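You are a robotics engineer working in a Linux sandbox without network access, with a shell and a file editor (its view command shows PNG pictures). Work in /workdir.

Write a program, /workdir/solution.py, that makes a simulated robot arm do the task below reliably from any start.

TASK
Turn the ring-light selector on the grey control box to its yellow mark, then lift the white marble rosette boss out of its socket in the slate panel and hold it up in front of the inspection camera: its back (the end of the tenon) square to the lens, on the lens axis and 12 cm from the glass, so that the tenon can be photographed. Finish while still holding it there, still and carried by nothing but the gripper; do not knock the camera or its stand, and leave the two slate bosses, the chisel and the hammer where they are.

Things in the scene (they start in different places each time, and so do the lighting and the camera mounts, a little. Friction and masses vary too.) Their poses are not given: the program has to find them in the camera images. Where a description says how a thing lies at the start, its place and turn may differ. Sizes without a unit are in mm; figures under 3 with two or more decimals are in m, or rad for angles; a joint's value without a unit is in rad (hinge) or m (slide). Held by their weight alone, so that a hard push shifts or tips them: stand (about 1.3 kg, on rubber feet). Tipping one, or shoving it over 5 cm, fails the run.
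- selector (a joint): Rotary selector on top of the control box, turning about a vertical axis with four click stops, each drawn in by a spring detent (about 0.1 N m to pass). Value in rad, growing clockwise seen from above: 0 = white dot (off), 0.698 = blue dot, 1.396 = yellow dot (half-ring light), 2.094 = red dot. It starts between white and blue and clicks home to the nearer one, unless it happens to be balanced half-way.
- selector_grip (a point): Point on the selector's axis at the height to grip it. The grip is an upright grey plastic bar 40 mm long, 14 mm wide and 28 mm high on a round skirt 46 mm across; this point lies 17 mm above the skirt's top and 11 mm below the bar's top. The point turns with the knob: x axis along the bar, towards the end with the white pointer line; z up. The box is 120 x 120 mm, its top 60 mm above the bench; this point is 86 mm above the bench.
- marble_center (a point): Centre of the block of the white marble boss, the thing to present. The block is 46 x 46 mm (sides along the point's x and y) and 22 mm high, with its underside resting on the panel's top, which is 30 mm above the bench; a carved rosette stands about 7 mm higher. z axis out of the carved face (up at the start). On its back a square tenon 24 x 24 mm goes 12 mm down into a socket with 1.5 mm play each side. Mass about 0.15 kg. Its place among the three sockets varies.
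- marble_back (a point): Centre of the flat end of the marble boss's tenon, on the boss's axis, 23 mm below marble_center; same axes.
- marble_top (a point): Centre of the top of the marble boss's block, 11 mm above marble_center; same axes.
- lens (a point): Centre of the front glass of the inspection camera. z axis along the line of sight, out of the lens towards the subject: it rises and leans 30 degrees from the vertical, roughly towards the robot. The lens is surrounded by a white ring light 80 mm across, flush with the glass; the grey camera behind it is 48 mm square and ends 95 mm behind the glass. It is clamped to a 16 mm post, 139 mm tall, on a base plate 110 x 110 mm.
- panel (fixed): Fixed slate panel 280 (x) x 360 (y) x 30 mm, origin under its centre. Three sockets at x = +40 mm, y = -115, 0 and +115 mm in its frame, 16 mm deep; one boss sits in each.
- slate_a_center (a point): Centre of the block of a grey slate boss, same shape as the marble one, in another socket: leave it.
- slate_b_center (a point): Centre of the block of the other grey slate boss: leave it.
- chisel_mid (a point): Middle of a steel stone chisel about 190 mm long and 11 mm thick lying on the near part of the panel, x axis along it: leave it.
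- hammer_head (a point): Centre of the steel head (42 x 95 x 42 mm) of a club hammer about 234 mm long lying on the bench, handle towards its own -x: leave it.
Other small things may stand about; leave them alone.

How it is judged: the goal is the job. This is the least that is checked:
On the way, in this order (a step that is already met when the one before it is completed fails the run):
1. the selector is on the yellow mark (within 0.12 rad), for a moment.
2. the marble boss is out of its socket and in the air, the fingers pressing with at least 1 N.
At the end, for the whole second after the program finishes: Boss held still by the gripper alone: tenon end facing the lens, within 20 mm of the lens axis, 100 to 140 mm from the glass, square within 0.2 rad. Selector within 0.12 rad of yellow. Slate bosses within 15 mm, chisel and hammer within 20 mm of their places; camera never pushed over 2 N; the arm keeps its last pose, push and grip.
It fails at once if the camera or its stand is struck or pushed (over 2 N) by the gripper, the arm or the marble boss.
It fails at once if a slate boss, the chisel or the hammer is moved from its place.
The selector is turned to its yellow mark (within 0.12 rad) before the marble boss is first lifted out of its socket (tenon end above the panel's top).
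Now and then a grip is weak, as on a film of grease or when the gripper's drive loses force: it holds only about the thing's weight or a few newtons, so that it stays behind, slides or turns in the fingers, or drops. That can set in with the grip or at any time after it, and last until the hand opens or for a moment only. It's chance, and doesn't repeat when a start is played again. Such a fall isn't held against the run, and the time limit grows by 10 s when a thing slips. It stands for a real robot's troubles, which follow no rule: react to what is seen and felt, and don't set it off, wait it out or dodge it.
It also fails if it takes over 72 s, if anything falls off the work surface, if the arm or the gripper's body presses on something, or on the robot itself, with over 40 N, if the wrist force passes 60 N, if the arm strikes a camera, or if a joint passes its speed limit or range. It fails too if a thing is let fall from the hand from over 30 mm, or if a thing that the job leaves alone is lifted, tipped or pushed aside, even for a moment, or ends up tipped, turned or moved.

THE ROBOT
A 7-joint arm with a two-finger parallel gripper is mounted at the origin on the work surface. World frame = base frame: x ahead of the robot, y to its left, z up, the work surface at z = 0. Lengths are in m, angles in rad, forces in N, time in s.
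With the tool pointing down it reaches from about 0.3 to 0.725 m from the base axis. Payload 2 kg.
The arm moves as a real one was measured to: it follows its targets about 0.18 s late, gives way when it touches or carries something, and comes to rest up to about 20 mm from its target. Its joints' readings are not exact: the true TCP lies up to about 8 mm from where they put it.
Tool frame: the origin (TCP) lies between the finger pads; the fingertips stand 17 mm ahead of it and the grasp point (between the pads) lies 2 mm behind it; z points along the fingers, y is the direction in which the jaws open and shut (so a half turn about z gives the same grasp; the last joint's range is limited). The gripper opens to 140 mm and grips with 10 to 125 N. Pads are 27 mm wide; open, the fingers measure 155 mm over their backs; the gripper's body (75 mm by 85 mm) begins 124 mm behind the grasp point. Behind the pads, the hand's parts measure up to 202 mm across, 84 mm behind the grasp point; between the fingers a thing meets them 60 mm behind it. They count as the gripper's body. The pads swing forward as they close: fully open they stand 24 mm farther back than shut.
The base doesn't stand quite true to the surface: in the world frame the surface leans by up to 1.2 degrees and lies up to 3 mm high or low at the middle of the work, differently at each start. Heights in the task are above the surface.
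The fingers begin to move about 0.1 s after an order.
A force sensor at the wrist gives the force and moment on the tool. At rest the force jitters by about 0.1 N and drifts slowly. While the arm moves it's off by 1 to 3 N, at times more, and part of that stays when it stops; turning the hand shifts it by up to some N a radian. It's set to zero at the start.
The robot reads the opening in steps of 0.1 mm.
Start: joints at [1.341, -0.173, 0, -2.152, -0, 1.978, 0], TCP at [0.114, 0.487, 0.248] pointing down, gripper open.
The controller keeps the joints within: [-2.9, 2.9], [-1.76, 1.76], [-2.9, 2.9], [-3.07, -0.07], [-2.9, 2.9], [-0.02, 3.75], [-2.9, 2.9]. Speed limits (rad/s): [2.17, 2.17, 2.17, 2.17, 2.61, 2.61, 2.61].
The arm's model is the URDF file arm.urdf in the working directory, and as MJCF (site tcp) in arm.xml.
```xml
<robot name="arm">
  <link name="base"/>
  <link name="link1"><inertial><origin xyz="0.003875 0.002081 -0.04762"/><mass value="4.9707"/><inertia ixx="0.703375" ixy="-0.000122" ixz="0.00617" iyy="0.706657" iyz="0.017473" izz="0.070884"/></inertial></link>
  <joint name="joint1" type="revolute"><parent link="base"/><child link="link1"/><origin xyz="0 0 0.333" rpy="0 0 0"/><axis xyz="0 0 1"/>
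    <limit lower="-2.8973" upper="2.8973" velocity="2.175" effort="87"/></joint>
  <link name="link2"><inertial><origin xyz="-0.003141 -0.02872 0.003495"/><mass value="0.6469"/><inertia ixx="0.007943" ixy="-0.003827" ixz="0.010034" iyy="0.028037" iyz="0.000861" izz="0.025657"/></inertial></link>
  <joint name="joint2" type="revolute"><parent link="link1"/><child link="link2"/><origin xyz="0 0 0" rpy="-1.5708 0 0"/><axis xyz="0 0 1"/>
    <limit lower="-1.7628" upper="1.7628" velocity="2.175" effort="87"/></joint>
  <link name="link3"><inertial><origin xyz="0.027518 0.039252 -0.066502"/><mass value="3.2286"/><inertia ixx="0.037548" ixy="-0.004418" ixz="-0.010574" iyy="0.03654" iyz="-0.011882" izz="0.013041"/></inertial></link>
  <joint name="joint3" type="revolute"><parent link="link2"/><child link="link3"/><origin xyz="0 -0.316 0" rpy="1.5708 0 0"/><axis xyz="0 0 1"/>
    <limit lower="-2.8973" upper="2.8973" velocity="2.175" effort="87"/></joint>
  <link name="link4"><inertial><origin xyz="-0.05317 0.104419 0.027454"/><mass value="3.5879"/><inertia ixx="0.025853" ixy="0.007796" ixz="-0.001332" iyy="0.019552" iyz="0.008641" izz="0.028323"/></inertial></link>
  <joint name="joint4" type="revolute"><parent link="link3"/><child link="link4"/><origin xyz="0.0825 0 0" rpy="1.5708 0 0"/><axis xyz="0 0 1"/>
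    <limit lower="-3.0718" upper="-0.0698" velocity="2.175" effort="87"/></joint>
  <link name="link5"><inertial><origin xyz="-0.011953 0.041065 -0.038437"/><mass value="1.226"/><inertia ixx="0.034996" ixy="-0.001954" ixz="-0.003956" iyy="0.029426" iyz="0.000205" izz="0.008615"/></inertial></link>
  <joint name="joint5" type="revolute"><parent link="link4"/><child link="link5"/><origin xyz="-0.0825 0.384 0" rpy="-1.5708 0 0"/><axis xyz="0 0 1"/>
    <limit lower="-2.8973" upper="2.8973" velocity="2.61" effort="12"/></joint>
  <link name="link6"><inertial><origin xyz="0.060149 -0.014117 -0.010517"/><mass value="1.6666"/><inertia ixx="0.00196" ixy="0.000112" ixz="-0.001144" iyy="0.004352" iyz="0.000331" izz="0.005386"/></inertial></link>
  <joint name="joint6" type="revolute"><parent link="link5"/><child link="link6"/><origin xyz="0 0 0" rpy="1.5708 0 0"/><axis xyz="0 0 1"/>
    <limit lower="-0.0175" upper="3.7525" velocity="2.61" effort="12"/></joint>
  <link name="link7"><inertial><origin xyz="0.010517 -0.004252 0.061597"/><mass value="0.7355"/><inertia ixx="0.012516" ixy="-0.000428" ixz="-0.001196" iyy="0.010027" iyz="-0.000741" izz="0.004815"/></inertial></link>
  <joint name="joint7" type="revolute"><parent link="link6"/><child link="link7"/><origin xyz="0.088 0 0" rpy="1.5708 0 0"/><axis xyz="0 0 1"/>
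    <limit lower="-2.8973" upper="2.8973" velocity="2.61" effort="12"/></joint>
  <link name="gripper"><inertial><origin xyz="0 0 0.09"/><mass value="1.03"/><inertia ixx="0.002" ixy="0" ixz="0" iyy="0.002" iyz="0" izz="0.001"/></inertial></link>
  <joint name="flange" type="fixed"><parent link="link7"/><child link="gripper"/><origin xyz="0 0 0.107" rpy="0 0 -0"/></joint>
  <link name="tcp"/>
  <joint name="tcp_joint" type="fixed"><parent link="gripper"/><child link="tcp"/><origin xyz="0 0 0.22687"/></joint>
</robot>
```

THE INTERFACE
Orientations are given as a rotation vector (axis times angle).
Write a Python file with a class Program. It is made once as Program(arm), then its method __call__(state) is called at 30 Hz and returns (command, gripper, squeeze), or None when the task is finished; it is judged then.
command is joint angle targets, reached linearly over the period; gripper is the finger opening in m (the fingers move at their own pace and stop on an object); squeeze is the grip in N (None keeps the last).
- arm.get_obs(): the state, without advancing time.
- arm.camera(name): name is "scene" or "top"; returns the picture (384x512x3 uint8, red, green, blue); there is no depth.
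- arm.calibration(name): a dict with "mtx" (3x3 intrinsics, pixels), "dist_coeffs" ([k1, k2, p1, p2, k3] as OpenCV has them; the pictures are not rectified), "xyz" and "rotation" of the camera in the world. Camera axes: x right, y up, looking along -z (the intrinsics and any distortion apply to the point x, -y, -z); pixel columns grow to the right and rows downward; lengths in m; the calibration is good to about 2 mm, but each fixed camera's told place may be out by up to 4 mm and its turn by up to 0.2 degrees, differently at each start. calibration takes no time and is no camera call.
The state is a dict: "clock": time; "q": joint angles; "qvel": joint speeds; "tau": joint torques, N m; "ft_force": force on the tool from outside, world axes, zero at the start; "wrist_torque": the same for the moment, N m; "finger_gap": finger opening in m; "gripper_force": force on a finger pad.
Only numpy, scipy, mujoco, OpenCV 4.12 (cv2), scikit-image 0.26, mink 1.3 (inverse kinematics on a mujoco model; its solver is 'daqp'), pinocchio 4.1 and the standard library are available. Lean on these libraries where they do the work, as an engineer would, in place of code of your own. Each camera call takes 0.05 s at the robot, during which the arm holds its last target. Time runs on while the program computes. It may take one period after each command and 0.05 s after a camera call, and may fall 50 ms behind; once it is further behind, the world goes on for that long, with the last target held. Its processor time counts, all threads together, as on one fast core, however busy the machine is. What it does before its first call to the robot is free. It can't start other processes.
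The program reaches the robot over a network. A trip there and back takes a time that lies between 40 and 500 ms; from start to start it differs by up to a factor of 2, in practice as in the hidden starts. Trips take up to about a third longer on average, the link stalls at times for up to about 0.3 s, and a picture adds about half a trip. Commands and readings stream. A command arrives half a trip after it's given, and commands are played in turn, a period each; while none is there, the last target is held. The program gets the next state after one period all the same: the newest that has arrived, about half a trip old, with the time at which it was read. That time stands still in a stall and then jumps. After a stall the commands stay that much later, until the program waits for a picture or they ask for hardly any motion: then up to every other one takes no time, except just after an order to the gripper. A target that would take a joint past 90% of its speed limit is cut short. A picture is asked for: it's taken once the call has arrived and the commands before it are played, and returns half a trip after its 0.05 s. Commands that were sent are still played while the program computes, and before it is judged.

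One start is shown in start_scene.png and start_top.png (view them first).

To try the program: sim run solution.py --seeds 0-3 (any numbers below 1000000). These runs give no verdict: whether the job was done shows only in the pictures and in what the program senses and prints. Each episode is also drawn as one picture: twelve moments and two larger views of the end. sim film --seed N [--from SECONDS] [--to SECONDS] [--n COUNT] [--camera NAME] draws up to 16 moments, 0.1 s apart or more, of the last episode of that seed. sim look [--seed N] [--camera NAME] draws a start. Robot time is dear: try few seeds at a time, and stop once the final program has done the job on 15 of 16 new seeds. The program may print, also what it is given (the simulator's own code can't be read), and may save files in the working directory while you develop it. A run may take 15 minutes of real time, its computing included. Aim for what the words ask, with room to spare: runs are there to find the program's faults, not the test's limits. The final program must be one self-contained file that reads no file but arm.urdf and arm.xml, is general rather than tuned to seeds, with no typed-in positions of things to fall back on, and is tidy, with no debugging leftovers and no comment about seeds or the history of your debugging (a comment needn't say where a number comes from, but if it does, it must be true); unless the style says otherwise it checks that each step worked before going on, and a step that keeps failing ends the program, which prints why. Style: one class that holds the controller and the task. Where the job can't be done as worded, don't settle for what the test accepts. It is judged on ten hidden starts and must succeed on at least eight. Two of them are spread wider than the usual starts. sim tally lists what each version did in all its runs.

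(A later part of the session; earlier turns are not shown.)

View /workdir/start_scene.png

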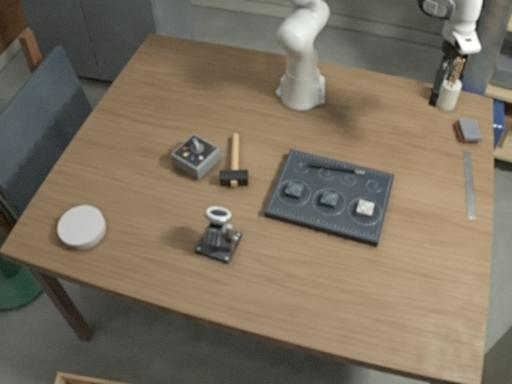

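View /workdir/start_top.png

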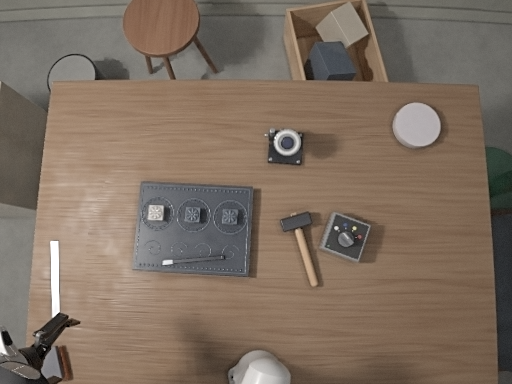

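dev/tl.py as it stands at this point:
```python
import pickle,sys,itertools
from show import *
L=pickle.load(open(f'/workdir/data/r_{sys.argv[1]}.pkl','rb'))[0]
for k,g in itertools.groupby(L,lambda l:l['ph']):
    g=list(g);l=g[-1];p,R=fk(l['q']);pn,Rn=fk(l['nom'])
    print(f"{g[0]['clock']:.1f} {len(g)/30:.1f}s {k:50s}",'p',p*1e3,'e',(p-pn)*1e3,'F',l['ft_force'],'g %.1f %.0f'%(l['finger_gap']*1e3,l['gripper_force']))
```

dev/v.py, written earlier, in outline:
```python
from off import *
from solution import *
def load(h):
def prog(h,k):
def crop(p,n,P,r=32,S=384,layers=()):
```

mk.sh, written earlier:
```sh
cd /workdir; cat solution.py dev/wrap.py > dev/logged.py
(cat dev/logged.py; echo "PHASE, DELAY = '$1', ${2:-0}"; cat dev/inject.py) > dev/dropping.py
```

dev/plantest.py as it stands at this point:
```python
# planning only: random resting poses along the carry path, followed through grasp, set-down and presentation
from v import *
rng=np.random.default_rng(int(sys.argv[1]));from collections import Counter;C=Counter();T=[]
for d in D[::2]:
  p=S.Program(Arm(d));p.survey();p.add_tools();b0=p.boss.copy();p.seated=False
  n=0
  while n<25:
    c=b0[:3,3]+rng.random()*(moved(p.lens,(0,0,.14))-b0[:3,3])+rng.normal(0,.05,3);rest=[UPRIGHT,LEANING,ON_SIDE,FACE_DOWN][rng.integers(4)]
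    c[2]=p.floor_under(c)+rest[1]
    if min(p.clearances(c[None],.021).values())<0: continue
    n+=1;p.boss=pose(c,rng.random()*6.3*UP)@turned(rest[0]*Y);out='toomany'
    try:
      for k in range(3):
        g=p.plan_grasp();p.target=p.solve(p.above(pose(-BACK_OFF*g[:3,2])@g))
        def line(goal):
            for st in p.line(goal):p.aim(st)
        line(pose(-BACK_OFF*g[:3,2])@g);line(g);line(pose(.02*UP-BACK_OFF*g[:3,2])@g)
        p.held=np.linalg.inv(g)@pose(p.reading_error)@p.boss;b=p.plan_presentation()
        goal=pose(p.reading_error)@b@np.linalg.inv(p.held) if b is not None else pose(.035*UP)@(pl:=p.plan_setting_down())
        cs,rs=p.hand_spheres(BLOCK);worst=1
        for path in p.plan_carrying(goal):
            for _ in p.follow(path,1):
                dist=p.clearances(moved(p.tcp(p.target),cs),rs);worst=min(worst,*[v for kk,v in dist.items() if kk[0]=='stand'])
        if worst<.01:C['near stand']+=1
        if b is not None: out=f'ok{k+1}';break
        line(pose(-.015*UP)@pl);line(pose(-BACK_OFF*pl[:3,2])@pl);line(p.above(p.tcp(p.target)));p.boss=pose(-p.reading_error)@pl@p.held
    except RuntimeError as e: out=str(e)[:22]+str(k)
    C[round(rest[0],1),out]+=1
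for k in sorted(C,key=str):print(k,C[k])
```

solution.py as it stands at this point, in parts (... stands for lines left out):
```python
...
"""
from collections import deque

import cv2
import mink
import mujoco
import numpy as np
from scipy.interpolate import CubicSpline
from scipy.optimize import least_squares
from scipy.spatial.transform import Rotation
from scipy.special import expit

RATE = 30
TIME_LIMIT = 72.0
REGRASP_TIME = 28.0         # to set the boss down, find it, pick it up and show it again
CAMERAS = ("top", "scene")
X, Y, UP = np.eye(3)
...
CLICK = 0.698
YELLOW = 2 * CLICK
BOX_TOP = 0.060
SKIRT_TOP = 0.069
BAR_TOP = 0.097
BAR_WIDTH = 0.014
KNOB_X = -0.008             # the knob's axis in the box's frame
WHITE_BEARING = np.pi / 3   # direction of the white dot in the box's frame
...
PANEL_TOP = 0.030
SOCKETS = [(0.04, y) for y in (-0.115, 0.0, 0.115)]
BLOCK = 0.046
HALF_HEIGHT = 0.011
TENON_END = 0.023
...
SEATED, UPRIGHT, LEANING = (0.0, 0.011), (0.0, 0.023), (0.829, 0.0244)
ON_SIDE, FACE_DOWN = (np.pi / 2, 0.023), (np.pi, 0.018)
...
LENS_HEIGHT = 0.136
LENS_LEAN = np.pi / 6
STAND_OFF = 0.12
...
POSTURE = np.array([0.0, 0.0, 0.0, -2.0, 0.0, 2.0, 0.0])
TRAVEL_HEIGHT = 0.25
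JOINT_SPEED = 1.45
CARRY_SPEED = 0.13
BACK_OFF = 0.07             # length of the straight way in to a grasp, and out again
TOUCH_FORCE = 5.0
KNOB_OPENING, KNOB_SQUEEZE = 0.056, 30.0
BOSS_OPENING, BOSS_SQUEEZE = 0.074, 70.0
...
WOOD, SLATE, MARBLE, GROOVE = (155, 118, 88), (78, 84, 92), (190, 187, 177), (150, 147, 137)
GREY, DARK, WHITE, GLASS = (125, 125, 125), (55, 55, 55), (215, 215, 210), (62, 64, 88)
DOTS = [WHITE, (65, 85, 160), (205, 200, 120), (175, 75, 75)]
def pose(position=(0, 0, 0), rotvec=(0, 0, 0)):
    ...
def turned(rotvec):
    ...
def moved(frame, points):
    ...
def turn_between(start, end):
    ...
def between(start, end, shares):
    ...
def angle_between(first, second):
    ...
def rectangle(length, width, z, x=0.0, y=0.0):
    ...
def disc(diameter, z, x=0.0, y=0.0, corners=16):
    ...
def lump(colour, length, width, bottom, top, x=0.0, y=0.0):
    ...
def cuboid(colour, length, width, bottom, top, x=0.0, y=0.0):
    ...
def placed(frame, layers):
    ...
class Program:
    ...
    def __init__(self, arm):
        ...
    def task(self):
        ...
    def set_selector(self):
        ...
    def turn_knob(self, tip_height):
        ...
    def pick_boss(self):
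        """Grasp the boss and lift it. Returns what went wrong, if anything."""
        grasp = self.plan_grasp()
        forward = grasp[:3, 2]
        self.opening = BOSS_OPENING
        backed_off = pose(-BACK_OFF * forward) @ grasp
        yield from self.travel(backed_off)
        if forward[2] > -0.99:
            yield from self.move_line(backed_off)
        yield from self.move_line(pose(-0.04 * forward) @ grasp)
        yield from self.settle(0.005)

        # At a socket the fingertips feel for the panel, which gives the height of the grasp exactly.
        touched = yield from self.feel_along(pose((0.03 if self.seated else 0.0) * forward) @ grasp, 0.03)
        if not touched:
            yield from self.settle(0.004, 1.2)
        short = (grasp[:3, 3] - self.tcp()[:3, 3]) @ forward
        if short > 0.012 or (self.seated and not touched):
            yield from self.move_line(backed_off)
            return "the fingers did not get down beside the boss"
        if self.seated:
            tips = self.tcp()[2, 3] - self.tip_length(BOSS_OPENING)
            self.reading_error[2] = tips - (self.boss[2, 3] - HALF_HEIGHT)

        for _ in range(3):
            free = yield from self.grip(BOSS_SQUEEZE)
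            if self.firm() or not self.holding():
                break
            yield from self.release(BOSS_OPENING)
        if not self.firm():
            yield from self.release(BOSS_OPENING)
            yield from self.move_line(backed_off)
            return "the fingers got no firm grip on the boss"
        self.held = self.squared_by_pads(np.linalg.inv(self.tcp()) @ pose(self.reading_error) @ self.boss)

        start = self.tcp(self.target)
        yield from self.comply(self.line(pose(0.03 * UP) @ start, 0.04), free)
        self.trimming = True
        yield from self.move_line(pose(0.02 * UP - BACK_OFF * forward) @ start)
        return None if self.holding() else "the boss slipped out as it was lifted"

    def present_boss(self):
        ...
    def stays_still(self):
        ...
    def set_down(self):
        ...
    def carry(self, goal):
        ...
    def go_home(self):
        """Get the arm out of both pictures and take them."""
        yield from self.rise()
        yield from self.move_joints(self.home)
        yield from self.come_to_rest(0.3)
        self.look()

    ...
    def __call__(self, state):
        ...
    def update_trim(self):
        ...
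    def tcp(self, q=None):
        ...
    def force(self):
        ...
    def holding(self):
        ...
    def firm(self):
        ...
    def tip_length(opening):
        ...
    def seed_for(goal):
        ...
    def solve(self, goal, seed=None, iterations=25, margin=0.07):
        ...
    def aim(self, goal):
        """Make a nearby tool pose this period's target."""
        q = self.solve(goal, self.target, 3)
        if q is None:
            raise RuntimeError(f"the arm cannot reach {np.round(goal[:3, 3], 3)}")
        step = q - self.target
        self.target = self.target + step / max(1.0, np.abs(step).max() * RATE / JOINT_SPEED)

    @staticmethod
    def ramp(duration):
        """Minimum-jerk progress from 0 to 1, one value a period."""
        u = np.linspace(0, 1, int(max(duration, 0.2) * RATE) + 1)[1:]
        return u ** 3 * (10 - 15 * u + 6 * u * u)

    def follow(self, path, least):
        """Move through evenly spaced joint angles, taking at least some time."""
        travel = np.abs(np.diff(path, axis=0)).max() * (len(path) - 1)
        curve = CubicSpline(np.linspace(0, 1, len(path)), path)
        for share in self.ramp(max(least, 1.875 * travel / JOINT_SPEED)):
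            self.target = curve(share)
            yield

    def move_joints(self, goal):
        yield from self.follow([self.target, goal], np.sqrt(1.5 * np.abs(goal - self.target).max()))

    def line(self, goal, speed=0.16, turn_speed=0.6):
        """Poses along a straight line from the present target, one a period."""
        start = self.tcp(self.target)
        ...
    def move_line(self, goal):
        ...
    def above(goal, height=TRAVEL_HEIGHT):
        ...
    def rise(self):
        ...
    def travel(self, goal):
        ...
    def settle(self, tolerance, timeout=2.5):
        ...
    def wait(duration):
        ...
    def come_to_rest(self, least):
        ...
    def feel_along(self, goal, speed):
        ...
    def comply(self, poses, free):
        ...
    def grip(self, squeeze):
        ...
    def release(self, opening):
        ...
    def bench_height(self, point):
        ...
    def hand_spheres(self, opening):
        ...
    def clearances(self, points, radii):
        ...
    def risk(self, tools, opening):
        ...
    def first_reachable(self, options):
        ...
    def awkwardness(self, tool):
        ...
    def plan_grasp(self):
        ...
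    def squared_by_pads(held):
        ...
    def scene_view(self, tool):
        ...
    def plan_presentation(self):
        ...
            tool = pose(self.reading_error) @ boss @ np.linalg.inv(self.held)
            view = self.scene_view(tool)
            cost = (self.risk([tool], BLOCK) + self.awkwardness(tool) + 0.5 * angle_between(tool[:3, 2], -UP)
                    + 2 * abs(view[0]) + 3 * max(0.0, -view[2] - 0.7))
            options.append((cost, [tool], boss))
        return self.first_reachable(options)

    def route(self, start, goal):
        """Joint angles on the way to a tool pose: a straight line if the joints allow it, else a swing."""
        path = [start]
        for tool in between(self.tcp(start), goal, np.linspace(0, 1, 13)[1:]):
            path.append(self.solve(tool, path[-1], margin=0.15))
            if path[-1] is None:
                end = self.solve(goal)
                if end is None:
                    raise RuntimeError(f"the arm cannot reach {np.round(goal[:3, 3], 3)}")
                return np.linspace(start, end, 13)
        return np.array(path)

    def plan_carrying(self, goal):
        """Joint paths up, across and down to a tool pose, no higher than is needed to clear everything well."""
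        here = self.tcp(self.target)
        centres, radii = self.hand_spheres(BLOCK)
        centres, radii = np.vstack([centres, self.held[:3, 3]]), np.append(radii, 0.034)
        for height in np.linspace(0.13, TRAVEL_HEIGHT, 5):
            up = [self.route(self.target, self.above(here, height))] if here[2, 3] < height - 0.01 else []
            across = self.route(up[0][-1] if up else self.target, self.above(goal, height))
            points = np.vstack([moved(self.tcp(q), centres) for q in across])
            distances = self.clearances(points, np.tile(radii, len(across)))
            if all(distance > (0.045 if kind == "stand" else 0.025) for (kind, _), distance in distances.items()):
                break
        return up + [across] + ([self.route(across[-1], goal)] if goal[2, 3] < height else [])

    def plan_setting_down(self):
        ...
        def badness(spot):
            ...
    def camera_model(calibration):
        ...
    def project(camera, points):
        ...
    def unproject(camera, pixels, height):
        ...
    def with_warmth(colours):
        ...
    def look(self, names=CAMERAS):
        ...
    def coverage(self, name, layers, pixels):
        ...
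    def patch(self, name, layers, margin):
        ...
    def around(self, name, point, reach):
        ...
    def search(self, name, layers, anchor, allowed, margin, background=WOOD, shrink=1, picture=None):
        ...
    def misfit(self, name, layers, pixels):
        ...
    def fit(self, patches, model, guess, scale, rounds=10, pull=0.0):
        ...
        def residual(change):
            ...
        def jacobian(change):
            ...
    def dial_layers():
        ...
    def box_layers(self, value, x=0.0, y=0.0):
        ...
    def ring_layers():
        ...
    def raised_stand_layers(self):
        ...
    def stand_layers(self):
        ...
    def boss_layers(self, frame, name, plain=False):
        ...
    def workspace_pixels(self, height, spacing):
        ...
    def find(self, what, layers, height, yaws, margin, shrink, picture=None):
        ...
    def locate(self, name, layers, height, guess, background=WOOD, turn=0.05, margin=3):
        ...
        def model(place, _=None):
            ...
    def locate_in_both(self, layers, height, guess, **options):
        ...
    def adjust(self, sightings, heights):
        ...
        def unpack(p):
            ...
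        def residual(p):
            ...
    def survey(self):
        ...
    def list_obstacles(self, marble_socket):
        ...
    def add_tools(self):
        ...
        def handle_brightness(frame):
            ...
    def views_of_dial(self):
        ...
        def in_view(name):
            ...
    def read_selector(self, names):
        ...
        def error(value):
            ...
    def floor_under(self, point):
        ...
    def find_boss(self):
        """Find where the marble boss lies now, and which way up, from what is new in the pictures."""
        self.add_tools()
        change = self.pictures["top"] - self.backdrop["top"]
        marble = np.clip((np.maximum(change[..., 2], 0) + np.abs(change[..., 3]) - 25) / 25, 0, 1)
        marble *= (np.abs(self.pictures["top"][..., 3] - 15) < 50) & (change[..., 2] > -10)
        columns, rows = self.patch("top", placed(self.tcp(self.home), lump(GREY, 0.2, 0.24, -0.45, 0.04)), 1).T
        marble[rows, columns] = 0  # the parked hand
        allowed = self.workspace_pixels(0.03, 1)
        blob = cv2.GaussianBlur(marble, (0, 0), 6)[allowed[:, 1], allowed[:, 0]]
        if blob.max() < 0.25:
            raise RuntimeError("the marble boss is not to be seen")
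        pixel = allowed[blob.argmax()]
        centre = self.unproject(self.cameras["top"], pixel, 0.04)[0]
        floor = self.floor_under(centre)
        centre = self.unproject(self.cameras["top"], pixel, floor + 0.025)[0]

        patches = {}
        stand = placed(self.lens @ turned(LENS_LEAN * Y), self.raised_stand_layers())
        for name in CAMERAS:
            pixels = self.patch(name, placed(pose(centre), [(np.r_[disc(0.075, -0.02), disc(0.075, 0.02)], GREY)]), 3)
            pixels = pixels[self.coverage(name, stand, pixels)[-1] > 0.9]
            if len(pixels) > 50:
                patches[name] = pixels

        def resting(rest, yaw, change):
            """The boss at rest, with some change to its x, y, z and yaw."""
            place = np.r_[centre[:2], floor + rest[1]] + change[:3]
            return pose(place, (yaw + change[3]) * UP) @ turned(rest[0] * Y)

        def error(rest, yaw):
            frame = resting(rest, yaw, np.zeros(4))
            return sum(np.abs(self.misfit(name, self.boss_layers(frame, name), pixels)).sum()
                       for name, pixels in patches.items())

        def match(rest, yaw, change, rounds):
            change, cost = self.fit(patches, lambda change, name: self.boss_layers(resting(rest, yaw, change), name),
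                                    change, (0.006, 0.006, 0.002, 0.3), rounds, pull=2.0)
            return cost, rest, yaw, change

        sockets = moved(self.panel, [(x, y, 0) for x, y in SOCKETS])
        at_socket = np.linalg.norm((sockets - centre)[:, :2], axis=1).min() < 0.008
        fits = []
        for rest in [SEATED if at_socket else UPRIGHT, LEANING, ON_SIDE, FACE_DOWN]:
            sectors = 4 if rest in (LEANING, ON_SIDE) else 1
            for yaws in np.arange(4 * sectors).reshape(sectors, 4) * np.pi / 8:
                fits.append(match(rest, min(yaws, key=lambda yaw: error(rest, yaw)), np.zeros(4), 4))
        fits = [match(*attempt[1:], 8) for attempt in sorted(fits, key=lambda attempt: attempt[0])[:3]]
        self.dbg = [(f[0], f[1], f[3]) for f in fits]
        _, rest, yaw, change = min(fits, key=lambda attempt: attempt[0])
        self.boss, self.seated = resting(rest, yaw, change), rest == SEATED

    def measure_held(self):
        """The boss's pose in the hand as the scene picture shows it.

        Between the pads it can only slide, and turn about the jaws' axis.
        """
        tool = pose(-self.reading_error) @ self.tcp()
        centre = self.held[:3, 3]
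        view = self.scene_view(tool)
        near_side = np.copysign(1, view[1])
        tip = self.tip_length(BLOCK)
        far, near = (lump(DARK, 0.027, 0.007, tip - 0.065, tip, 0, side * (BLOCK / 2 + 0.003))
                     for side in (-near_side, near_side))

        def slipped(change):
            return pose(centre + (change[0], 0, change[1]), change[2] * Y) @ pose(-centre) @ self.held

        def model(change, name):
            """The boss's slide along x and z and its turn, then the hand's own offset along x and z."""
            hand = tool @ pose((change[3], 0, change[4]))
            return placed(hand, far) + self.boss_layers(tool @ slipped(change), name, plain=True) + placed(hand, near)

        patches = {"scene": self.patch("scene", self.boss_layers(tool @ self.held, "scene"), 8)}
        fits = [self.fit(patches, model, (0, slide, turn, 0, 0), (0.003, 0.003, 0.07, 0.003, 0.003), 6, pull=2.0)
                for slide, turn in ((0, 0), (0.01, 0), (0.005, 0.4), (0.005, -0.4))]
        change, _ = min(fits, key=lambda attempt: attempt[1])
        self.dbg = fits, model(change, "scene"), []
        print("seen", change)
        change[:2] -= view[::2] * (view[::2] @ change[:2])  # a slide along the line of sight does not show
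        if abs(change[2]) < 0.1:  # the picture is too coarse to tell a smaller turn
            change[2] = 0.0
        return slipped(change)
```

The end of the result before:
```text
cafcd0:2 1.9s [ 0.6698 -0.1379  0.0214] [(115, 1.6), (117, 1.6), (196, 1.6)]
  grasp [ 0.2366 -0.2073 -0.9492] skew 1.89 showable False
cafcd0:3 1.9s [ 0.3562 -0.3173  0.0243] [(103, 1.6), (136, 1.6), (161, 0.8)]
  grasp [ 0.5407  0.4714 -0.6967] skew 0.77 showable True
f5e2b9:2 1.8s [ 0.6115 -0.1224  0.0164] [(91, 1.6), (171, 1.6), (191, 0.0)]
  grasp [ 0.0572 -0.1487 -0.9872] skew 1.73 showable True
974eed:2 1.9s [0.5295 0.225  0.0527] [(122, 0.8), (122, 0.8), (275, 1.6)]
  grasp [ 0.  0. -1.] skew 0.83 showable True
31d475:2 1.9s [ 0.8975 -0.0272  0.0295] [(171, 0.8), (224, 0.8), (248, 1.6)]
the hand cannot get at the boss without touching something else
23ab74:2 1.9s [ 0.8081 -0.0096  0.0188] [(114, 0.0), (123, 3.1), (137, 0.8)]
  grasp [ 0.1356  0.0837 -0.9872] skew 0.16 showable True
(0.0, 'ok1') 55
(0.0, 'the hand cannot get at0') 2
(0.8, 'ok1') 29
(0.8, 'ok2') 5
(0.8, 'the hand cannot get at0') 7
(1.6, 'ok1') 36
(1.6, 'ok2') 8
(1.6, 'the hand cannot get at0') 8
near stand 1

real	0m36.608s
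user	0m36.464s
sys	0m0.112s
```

```bash
cd /workdir/dev; export OMP_NUM_THREADS=1 OPENBLAS_NUM_THREADS=1; sed -i 's/if min(p.clearances(c\[None\],.021).values())<0: continue/if min(p.clearances(moved(pose(c,(yaw:=rng.random()*6.3)*UP)@turned(rest[0]*Y),np.vstack([rectangle(.046,.046,z) for z in(-.011,.011)]+[[[0,0,0]]])),0).values())<-.002: continue/; s/pose(c,rng.random()\*6.3\*UP)/pose(c,yaw*UP)/' plantest.py; python plantest.py 1 & cd ..; sh dev/mk.sh present_boss/carry 30; sim run dev/dropping.py --seeds 17-19; wait
```

```text
(0.0, 'ok1') 38
(0.8, 'ok1') 23
(0.8, 'ok2') 1
(0.8, 'the hand cannot get at0') 11
(1.6, 'ok1') 20
(1.6, 'ok2') 8
(1.6, 'the hand cannot get at0') 10
(3.1, 'ok2') 28
(3.1, 'ok3') 9
(3.1, 'the arm cannot reach [0') 1
(3.1, 'the hand cannot get at0') 1
seed 17: ran (69.98 s, 5.08 s of it while the program computed)
  peaks (forces smoothed over 0.04 s; joint_speed as a share of its limit): {'wrist_N': 11.39, 'joint_speed': 0.69}
  printed:
    id f5e2b9
    inject 24.025 [0.5949 0.2908 0.1392]
    At 24.7 s the boss slipped out of the hand; trying again.
    found [0.6    0.2884 0.0517] [0.1074 0.9942 0.    ] [(154605, 1.6), (169582, 1.6), (216004, 1.6)]
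    At 40.0 s the boss is held the wrong way round to be shown; trying again.
    found [0.2937 0.328  0.0231] [ 0.6755 -0.7373  0.    ] [(128169, 1.6), (205045, 0.0), (205357, 1.6)]
    seen [-0.0057 -0.0016 -0.0226 -0.0063 -0.0016]
    The tenon is 6 mm from its place and 0.00 rad off square.
    Done after 68.5 s: selector on yellow, boss held before the lens.
seed 18: ran (67.05 s, 4.42 s of it while the program computed)
  peaks (forces smoothed over 0.04 s; joint_speed as a share of its limit): {'wrist_N': 9.82, 'joint_speed': 0.75}
  printed:
    id 974eed
    inject 24.575 [0.4947 0.3803 0.1286]
    At 25.2 s the boss slipped out of the hand; trying again.
    found [0.4943 0.3814 0.0512] [0.7055 0.214  0.6756] [(144962, 0.8), (215648, 3.1), (221355, 1.6)]
    seen [ 0.0124  0.0067 -0.1513  0.0068 -0.0036]
    The tenon is 11 mm from its place and 0.15 rad off square.
    seen [ 0.0022 -0.0005 -0.099   0.0077 -0.0014]
    The tenon is 3 mm from its place and 0.01 rad off square.
    Done after 65.6 s: selector on yellow, boss held before the lens.
seed 19: stopped at 72.00 s: out of time (72.0 s, 5.11 s of it while the program computed)
  peaks (forces smoothed over 0.04 s; joint_speed as a share of its limit): {'wrist_N': 14.46, 'joint_speed': 0.69}
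  printed:
    id e8bd95
    inject 23.375 [0.6037 0.069  0.169 ]
    At 24.0 s the boss slipped out of the hand; trying again.
    found [0.7222 0.0495 0.0143] [ 0.  0. -1.] [(137999, 3.1), (191654, 1.6), (195716, 0.8)]
    At 39.3 s the boss is held the wrong way round to be shown; trying again.
    found [0.3531 0.3245 0.0239] [-0.6619  0.7496  0.    ] [(110725, 1.6), (132525, 1.6), (211291, 0.0)]
    seen [ 0.0097  0.0038 -0.0126  0.0031  0.0005]
    The tenon is 11 mm from its place and 0.00 rad off square.
seed 17 drawn, picture: /workdir/pics/film_35_17.png
seed 18 drawn, picture: /workdir/pics/film_35_18.png
seed 19 drawn, picture: /workdir/pics/film_35_19.png
3 run
```

```bash
cd /workdir/dev; export OMP_NUM_THREADS=1 OPENBLAS_NUM_THREADS=1; python tl.py 974eed | tail -n +24|cut -c1-130; python tl.py e8bd95 | tail -n +24 | cut -c1-130; cat > v8.py <<'E'
from v import *
L=[]
for a in sys.argv[1:]:
    h,k=a.split(':');p=full(h,int(k));p.measure_held();B=pose(-p.reading_error)@p.tcp()@p.held;print(p.scene_view(p.tcp()))
    lay=placed(B,lump(0,.046,.046,-.011,.011)+lump(0,.024,.024,-.023,-.011))
    want=placed(p.lens@pose(.143*UP),[(disc(.046,.011),0)])
    L+=[crop(p,'top',B[:3,3],24,300),crop(p,'top',B[:3,3],24,300,lay),crop(p,'scene',B[:3,3],24,300),crop(p,'scene',B[:3,3],24,300,lay),crop(p,'scene',B[:3,3],24,300,p.dbg[1])]
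save('dev/a.png',grid(L,5))
E
python v8.py f5e2b9:-1 974eed:3 974eed:-1 e8bd95:-1
```

View /workdir/dev/a.png

View /workdir/pics/film_35_18.png

```text
21.6 0.7s pick_boss/grip/comply                              p [ 498.4  390.7   55.0] e [ 4.2  1.1  5.0] F [ 0.5 -0.1  0.5] g 42.8
22.3 0.7s pick_boss/comply                                   p [ 498.7  391.5   59.6] e [  4.5   1.9 -20.4] F [ 0.3  0.0 -1.8] g 4
23.1 0.5s pick_boss/move_line                                p [ 496.9  388.5   85.6] e [  2.7  -1.2 -54.4] F [ 0.8 -0.6 -2.0] g 4
23.6 1.6s present_boss/carry                                 p [ 501.1  323.2  156.0] e [  2.0  69.5 -14.5] F [ 0.7 -0.1  0.2] g 2
25.2 0.6s go_home/rise/move_line                             p [ 503.9  247.0  192.9] e [  4.6  -0.1 -57.1] F [-0.1  0.3 -0.3] g 0
25.8 1.4s go_home/move_joints/follow                         p [ 137.8  490.4  231.7] e [ 24.1   4.2 -12.8] F [-2.4  0.0 -0.7] g 0
27.3 0.3s go_home/come_to_rest/wait                          p [ 104.4  492.7  231.9] e [ -9.4   6.5 -12.7] F [-0.0 -0.2 -0.3] g 0
27.6 0.8s go_home/come_to_rest                               p [ 120.9  485.3  243.4] e [ 7.2 -0.9 -1.1] F [-0.2 -0.3  0.2] g 0.0 
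28.3 1.8s pick_boss/travel/move_joints/follow                p [ 488.6  407.0  251.0] e [-28.0  18.8   1.1] F [ 1.2  0.7 -0.2] g 7
32.4 1.1s pick_boss/move_line                                p [ 512.5  402.4  131.9] e [  4.9  16.9  28.4] F [ 0.2 -0.0 -1.7] g 7
33.4 2.1s pick_boss/settle                                   p [ 504.3  382.2  104.0] e [-3.3 -3.3  0.5] F [ 1.0 -0.0  0.1] g 74.1
35.6 1.7s pick_boss/feel_along                               p [ 494.2  382.1   63.7] e [-1.4  0.3 -1.8] F [ 1.1  0.2  0.2] g 74.1
37.3 1.2s pick_boss/settle                                   p [ 494.0  381.2   60.7] e [-1.6 -0.6 -4.9] F [ 0.5  0.3 -0.1] g 74.1
38.5 0.3s pick_boss/grip                                     p [ 496.0  382.4   62.5] e [ 0.4  0.6 -3.0] F [ 0.7  0.2  0.3] g 74.1
38.8 0.7s pick_boss/grip/comply                              p [ 498.3  379.9   64.0] e [ 2.7 -1.8 -1.5] F [ 0.7 -0.8 -0.7] g 46.0
39.5 0.7s pick_boss/comply                                   p [ 500.4  383.1   74.6] e [  4.8   1.4 -20.9] F [ 1.3  0.6 -1.5] g 4
40.2 0.5s pick_boss/move_line                                p [ 501.0  381.3  105.2] e [-15.5  -6.9 -46.7] F [ 0.2  0.7 -3.3] g 4
40.7 16.0s present_boss/carry                                 p [ 513.5 -216.5  285.4] e [-2.0 -1.0 10.7] F [ 0.6 -1.0 -1.6] g 46.
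56.7 1.1s present_boss/settle                                p [ 514.8 -215.4  276.1] e [-0.8  0.2  1.5] F [ 0.2 -0.7 -1.3] g 46.0
57.8 0.5s present_boss/come_to_rest/wait                     p [ 514.9 -215.0  273.5] e [-0.6  0.5 -1.2] F [ 0.5 -0.8 -1.7] g 46.0
58.3 0.3s present_boss/stays_still/wait                      p [ 515.0 -215.0  273.6] e [-0.5  0.5 -1.1] F [ 0.6 -0.9 -1.7] g 46.0
59.8 3.8s present_boss/carry                                 p [ 523.1 -226.3  275.9] e [-0.1  1.0 -0.3] F [-0.1 -0.7 -1.6] g 46.0
63.6 0.1s present_boss/settle                                p [ 523.1 -226.4  276.1] e [-0.1  0.9 -0.2] F [-0.1 -0.6 -1.5] g 46.0
63.7 0.5s present_boss/come_to_rest/wait                     p [ 523.0 -226.6  276.3] e [-0.2  0.7  0.0] F [-0.2 -0.6 -1.4] g 46.0
64.2 0.3s present_boss/stays_still/wait                      p [ 523.0 -226.6  276.3] e [-0.2  0.7  0.0] F [-0.1 -0.9 -1.6] g 46.0
65.6 0.0s                                                    p [ 523.0 -226.6  276.3] e [-0.2  0.7  0.0] F [-0.4 -0.8 -1.5] g 46.0
22.4 1.6s present_boss/carry                                 p [651.5 -22.9 256.6] e [ -2.6  10.3 -15.0] F [-0.1 -0.5  0.0] g 22.2
24.0 1.9s go_home/move_joints/follow                         p [ 157.4  489.8  232.9] e [ 43.6   3.6 -11.7] F [-2.8  1.4 -0.4] g 0
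26.0 0.3s go_home/come_to_rest/wait                          p [ 114.5  489.0  234.0] e [  0.7   2.8 -10.6] F [-0.2  0.2 -0.3] g 0
26.3 1.2s go_home/come_to_rest                               p [ 122.0  485.4  245.3] e [ 8.3 -0.8  0.7] F [ 0.4  0.4 -0.5] g 0.0 
27.4 1.9s pick_boss/travel/move_joints/follow                p [ 706.8  121.1  243.1] e [-14.0  27.3  -6.9] F [ 1.7 -1.5 -0.5] g 7
31.7 1.4s pick_boss/move_line                                p [ 719.2   94.7   72.1] e [-2.2 18.7 17.3] F [-0.3  0.9  0.0] g 74.1
33.1 1.9s pick_boss/settle                                   p [ 717.8   77.3   56.3] e [-3.7  1.4  1.5] F [-0.2  0.1 -0.6] g 74.1
35.0 1.5s pick_boss/feel_along                               p [ 721.7   55.0   26.6] e [-0.4  3.0  3.9] F [-2.7  2.2  3.7] g 74.1
36.5 0.2s pick_boss/feel_along/move_line                     p [ 721.6   55.0   26.5] e [-0.4 -0.0 -0.1] F [-2.6  3.0  4.5] g 74.1
36.7 0.4s pick_boss/feel_along/come_to_rest/wait             p [ 721.6   55.0   26.5] e [-0.4 -0.0 -0.1] F [-2.4  2.7  4.4] g 74.1
37.1 0.3s pick_boss/grip                                     p [ 721.6   55.0   26.5] e [-0.4 -0.0 -0.2] F [-1.5  3.3  4.9] g 73.2
37.4 0.7s pick_boss/grip/comply                              p [ 727.2   55.0   29.6] e [ 4.9  0.0  3.0] F [-0.2  2.6  4.3] g 42.8
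38.0 0.7s pick_boss/comply                                   p [ 727.9   54.3   31.2] e [  5.2  -0.5 -25.5] F [ 0.1  0.3 -2.7] g 4
38.8 0.5s pick_boss/move_line                                p [ 726.8   57.5   50.8] e [  5.8 -39.2 -52.0] F [ 0.3 -1.7 -2.2] g 4
39.3 4.7s set_down/carry                                     p [ 367.6  313.1  136.4] e [ 5.9 -3.3 63.6] F [-0.4  0.4  1.2] g 42.8
44.2 0.3s set_down/come_to_rest/wait                         p [ 364.5  313.9   81.6] e [ 2.7 -2.5  8.9] F [-0.2 -0.7 -2.9] g 42.8
44.5 0.1s set_down/come_to_rest                              p [ 362.6  314.4   75.0] e [ 0.8 -2.0  2.2] F [-0.4 -0.5 -2.2] g 42.8
44.6 1.9s set_down/feel_along                                p [ 360.8  315.3   33.7] e [-0.9 -1.1 16.9] F [ 0.3 -0.4  2.8] g 42.8
46.5 0.3s set_down/feel_along/move_line                      p [ 361.0  315.5   33.5] e [-0.8 -0.9 -0.2] F [ 0.9 -1.0  7.5] g 42.8
46.8 0.4s set_down/feel_along/come_to_rest/wait              p [ 363.0  316.1   36.3] e [ 1.2 -0.3  2.6] F [-0.3  0.1 -1.6] g 42.8
47.2 0.0s set_down/feel_along/come_to_rest                   p [ 363.1  316.2   36.5] e [ 1.3 -0.2  2.8] F [-0.4 -0.0 -1.6] g 42.8
47.2 0.4s set_down/release                                   p [ 363.2  317.1   37.5] e [ 1.4  0.7  3.8] F [-0.4 -0.3  0.1] g 73.5
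47.6 0.6s set_down/move_line                                 p [ 375.3  308.7   48.5] e [-26.2  32.0 -27.0] F [-0.6 -0.2 -0.1] g 8
48.1 1.1s go_home/rise/move_line                             p [ 399.8  278.1  204.6] e [ -1.7   1.4 -45.4] F [ 0.9 -1.2  1.5] g 8
49.2 3.0s go_home/move_joints/follow                         p [ 116.0  486.4  237.1] e [ 2.3  0.2 -7.4] F [-1.0  0.3 -0.4] g 84.0
52.2 0.3s go_home/come_to_rest/wait                          p [ 113.7  489.0  237.8] e [ 0.0  2.8 -6.7] F [-0.2  0.5 -0.9] g 84.0
52.5 1.6s go_home/come_to_rest                               p [ 115.3  484.2  245.9] e [ 1.6 -2.0  1.4] F [-0.1  0.5 -0.5] g 84.0
54.0 1.1s pick_boss/travel/move_joints/follow                p [ 250.0  391.0  227.7] e [-67.8  26.5 -22.3] F [-2.4  1.6 -0.1] g 7
56.4 1.4s pick_boss/move_line                                p [ 314.4  362.3   77.4] e [-17.6  13.9  17.7] F [ 0.1 -0.3 -2.1] g 7
57.9 0.5s pick_boss/settle                                   p [ 330.9  350.7   62.2] e [-1.2  2.4  2.4] F [-0.6  0.2 -0.2] g 74.1
58.4 1.8s pick_boss/feel_along                               p [ 347.9  329.3   39.5] e [-3.1  2.4  7.6] F [-0.2  0.2 -0.9] g 74.1
60.1 1.2s pick_boss/settle                                   p [ 350.0  327.3   35.5] e [-1.0  0.4  3.6] F [-0.4 -0.0 -0.8] g 74.1
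61.2 0.4s pick_boss/grip                                     p [ 350.5  325.9   31.7] e [-0.5 -1.0 -0.2] F [-0.5  0.1 -0.6] g 71.7
61.7 0.7s pick_boss/grip/comply                              p [ 351.5  326.2   32.0] e [ 0.5 -0.7  0.2] F [-1.2 -0.1  1.5] g 43.7
62.4 0.7s pick_boss/comply                                   p [ 353.1  327.3   35.2] e [  2.1   0.4 -26.7] F [-0.6  0.4 -2.9] g 4
63.1 0.5s pick_boss/move_line                                p [ 348.2  337.0   52.0] e [ 30.4 -27.5 -48.6] F [ 1.4 -0.6 -3.5] g 4
63.7 4.7s present_boss/carry                                 p [648.4 -30.7 256.1] e [ -7.6   1.3 -13.7] F [ 0.4 -0.2 -1.7] g 43.7
68.4 1.3s present_boss/settle                                p [653.6 -30.9 271.0] e [-2.3  1.1  1.2] F [-0.4  0.3 -1.8] g 43.7 70
69.7 0.5s present_boss/come_to_rest/wait                     p [655.2 -32.2 270.3] e [-0.7 -0.2  0.5] F [-0.3 -0.2 -1.6] g 43.7 70
70.2 0.2s present_boss/stays_still/wait                      p [655.4 -32.0 270.6] e [-0.6 -0.1  0.8] F [-0.1 -0.1 -1.5] g 43.7 70
seen [-0.0129  0.0007 -0.0565 -0.0065 -0.0011]
[-0.0437 -0.8695 -0.4919]
seen [ 0.0124  0.0067 -0.1512  0.0068 -0.0036]
[-0.0135  0.9177 -0.3971]
seen [-0.0001 -0.0005 -0.1468  0.0078 -0.0014]
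[ 0.0519  0.92   -0.3885]
seen [ 0.      0.0007 -0.0265  0.0031  0.0003]
[ 0.0161  0.8218 -0.5696]
```

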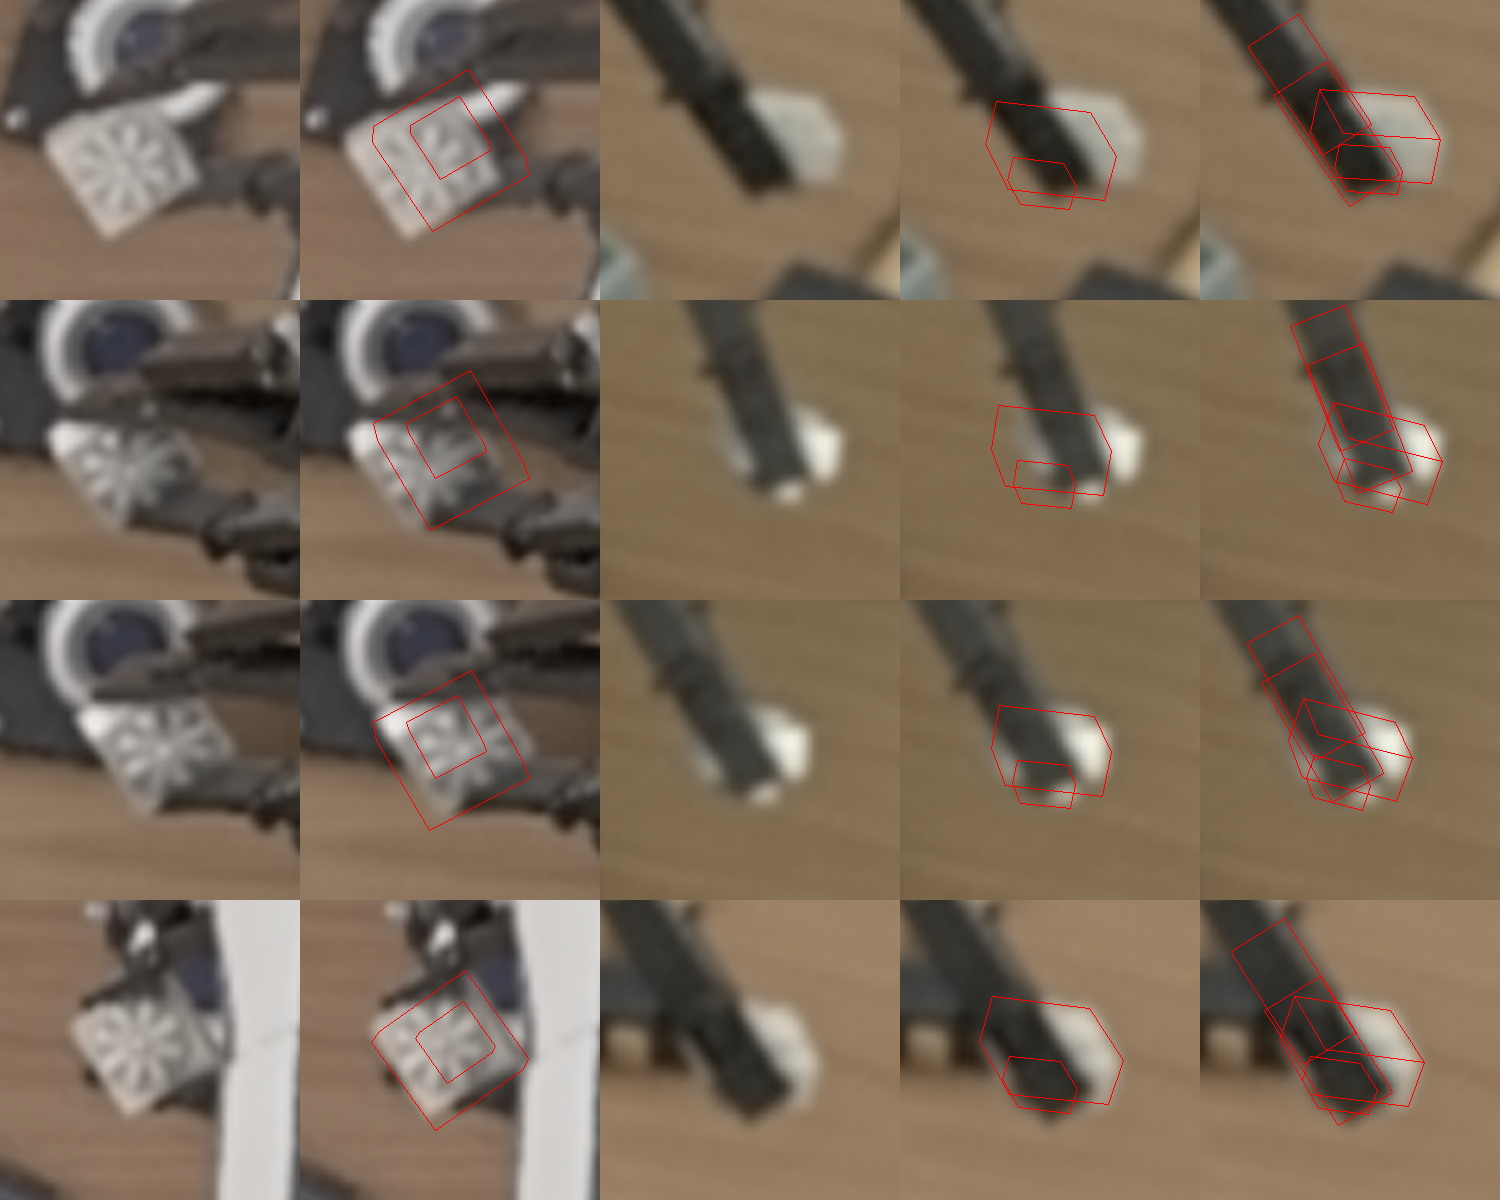

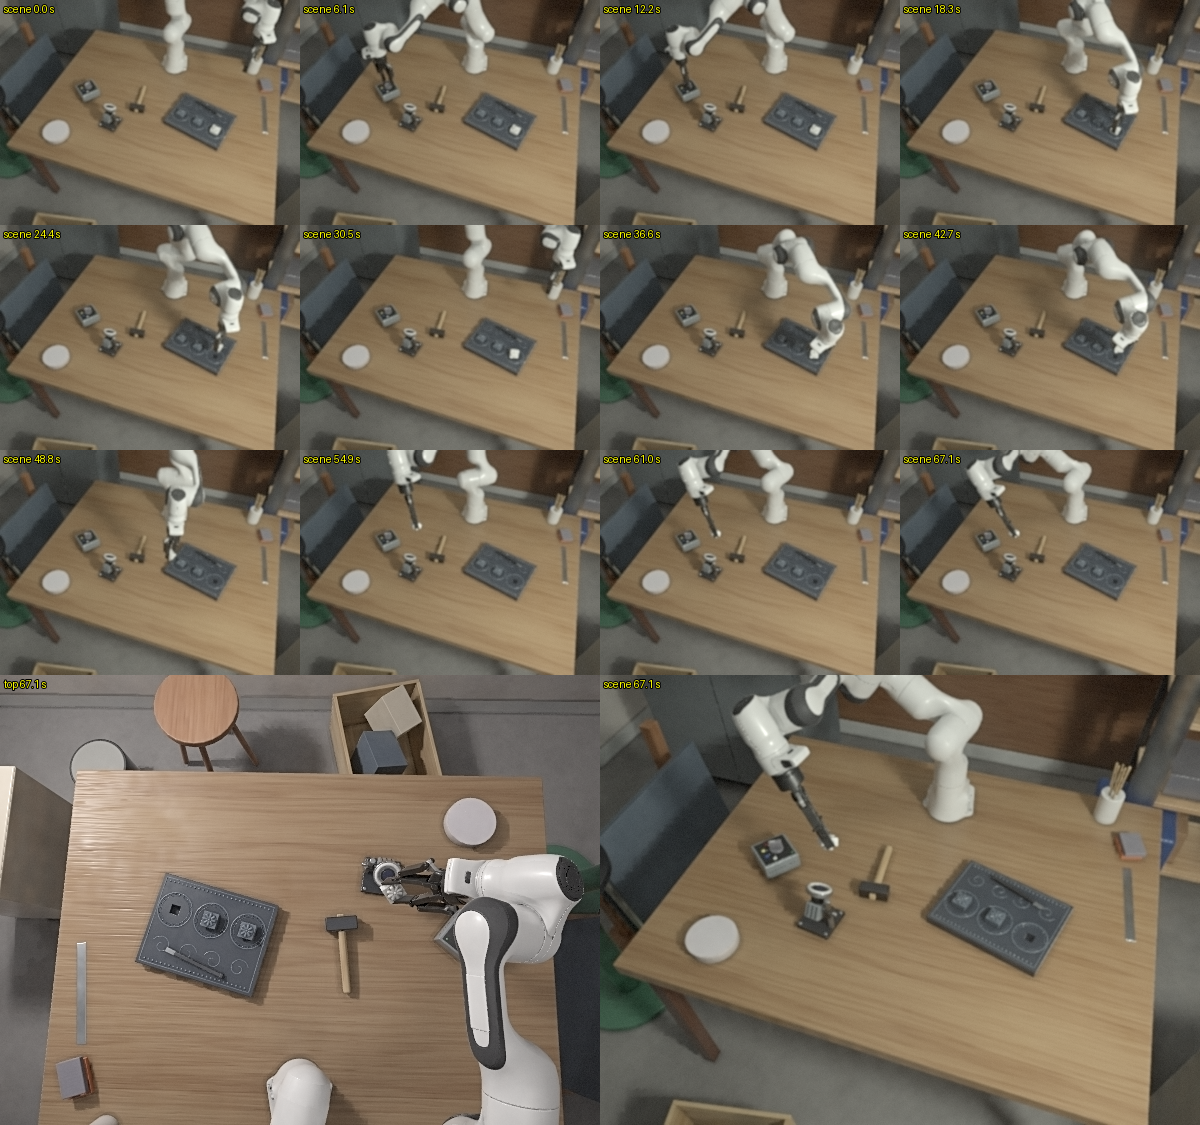

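```bash
cd /workdir; python - <<'E'
s=open('solution.py').read()
def rep(a,b):
    global s
    assert s.count(a)>=1,a
    s=s.replace(a,b)
a=s.index('    def follow(self');b=s.index('    def move_joints(')
s=s[:a]+'''    def follow(self, path, least):
        """Move smoothly through a list of joint angles, taking at least some time."""
        steps = np.abs(np.diff(path, axis=0)).max(axis=1) + 1e-6
        curve = PchipInterpolator(np.r_[0, np.cumsum(steps)] / steps.sum(), path)
        for share in self.ramp(max(least, 1.875 * steps.sum() / JOINT_SPEED)):
            self.step_towards(curve(share))
            yield

'''+s[b:]
rep("import CubicSpline","import PchipInterpolator")
rep('''        step = q - self.target
''','''        self.step_towards(q)

    def step_towards(self, q):
        step = q - self.target
''')
rep("np.abs(step).max() * RATE / JOINT_SPEED)","np.abs(step).max() * RATE / (1.1 * JOINT_SPEED))")
a=s.index('    def route(self');b=s.index('    def plan_carrying(')
s=s[:a]+'''    def route(self, start, goal):
        """Joint angles on the way to a tool pose: a straight line if the joints take it easily, else a swing."""
        path = [start]
        for tool in between(self.tcp(start), goal, np.linspace(0, 1, 13)[1:]):
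            q = self.solve(tool, path[-1], margin=0.15)
            if q is None or np.abs(q - path[-1]).max() > 0.5:
                break
            path.append(q)
        else:
            return np.array(path)
        end = self.solve(goal)
        if end is None:
            raise RuntimeError(f"the arm cannot reach {np.round(goal[:3, 3], 3)}")
        return np.linspace(start, end, 13)

'''+s[b:]
rep('''        yield from self.move_joints(self.home)
        yield from self.come_to_rest(0.3)
''','''        yield from self.move_joints(np.r_[self.home[:6], self.target[6]])
        yield from self.wait(0.3)
''')
rep("lump(GREY, 0.2, 0.24, -0.45, 0.04)","lump(GREY, 0.26, 0.26, -0.45, 0.05)")
rep("if self.firm() or not self.holding():","if (self.firm() and self.flat_on_pads()) or not self.holding():")
rep('''        for _ in range(3):
            free = yield from self.grip(BOSS_SQUEEZE)
            if (self.firm() and self.flat_on_pads()) or not self.holding():
                break
            yield from self.release(BOSS_OPENING)
''','''        free = yield from self.grip(BOSS_SQUEEZE)
        for _ in range(2):
            crooked = self.state["finger_gap"] > BLOCK - 0.001  # flat on the block, the pads give by about 3 mm
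            if self.holding() and (crooked or not self.firm()):
                yield from self.release(BOSS_OPENING)
                free = yield from self.grip(BOSS_SQUEEZE)
''')
a=s.index('        patches = {"scene": self.patch("scene", self.boss_layers(tool @ self.held');b=s.index('        change, _ = min(fits')
s=s[:a]+'''        pixels = self.patch("scene", self.boss_layers(tool @ self.held, "scene"), 9)
        slides = sorted(np.mgrid[-3:4, -2:4].reshape(2, -1).T * 0.006, key=lambda slide: np.abs(
            self.misfit("scene", model((*slide, 0, 0, 0), "scene"), pixels)).sum())
        starts = [(0, 0, 0), (*slides[1], 0)] + [(*slides[0], turn) for turn in (0, 0.4, -0.4)]
        fits = [self.fit({"scene": pixels}, model, (*start, 0, 0), (0.003, 0.003, 0.07, 0.003, 0.003), 6, pull=2.0)
                for start in starts]
'''+s[b:]
open('solution.py','w').write(s)
E
cd dev; export OMP_NUM_THREADS=1 OPENBLAS_NUM_THREADS=1; python v8.py f5e2b9:4 974eed:3 974eed:-1 e8bd95:4 d43612:-1 7cb8da:-1 126b70:-1 ebc428:-1 94bed7:-1 | grep seen; python - <<'E'
from v import *
for h in('f5e2b9','974eed','e8bd95'):
    lk=load(h)[1];a,b=lk[-2],lk[-1];p=prog(h,-1);c,r=p.patch('scene',p.boss_layers(p.tcp()@p.held,'scene'),3).T
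    print(np.std(a['pics']['scene'][r,c,:3].astype(float)-b['pics']['scene'][r,c,:3]), np.std(a['pics']['scene'][r,c,:3].astype(float)-a['pics']['scene'][r+1,c,:3]))
E
python plantest.py 2
```

```text
seen [-0.0189 -0.0004 -0.052  -0.0065 -0.0024]
seen [ 0.0158 -0.0002 -0.1181  0.0058 -0.0019]
seen [ 0.0001 -0.001  -0.1529  0.0077 -0.0012]
seen [ 0.0098  0.0032 -0.0304  0.0031  0.0003]
seen [ 0.0063 -0.0056  0.01    0.0039 -0.0022]
seen [ 0.0009 -0.0018  0.0215 -0.0012 -0.0046]
seen [ 0.0007 -0.0003  0.0775  0.0003  0.0015]
seen [ 0.0058 -0.0011 -0.1181 -0.0001 -0.0061]
seen [ 0.0024 -0.0013  0.0228 -0.004  -0.0062]
1.4012287669956172 10.911047007544976
1.3553729999035105 11.042072124048609
1.2744807031025784 10.193075209146068
(0.0, 'ok1') 46
(0.0, 'the hand cannot get at0') 2
(0.8, 'ok1') 22
(0.8, 'ok2') 1
(0.8, 'the hand cannot get at0') 12
(1.6, 'ok1') 27
(1.6, 'ok2') 1
(1.6, 'the hand cannot get at0') 4
(3.1, 'ok2') 28
(3.1, 'ok3') 6
(3.1, 'the hand cannot get at0') 1
```

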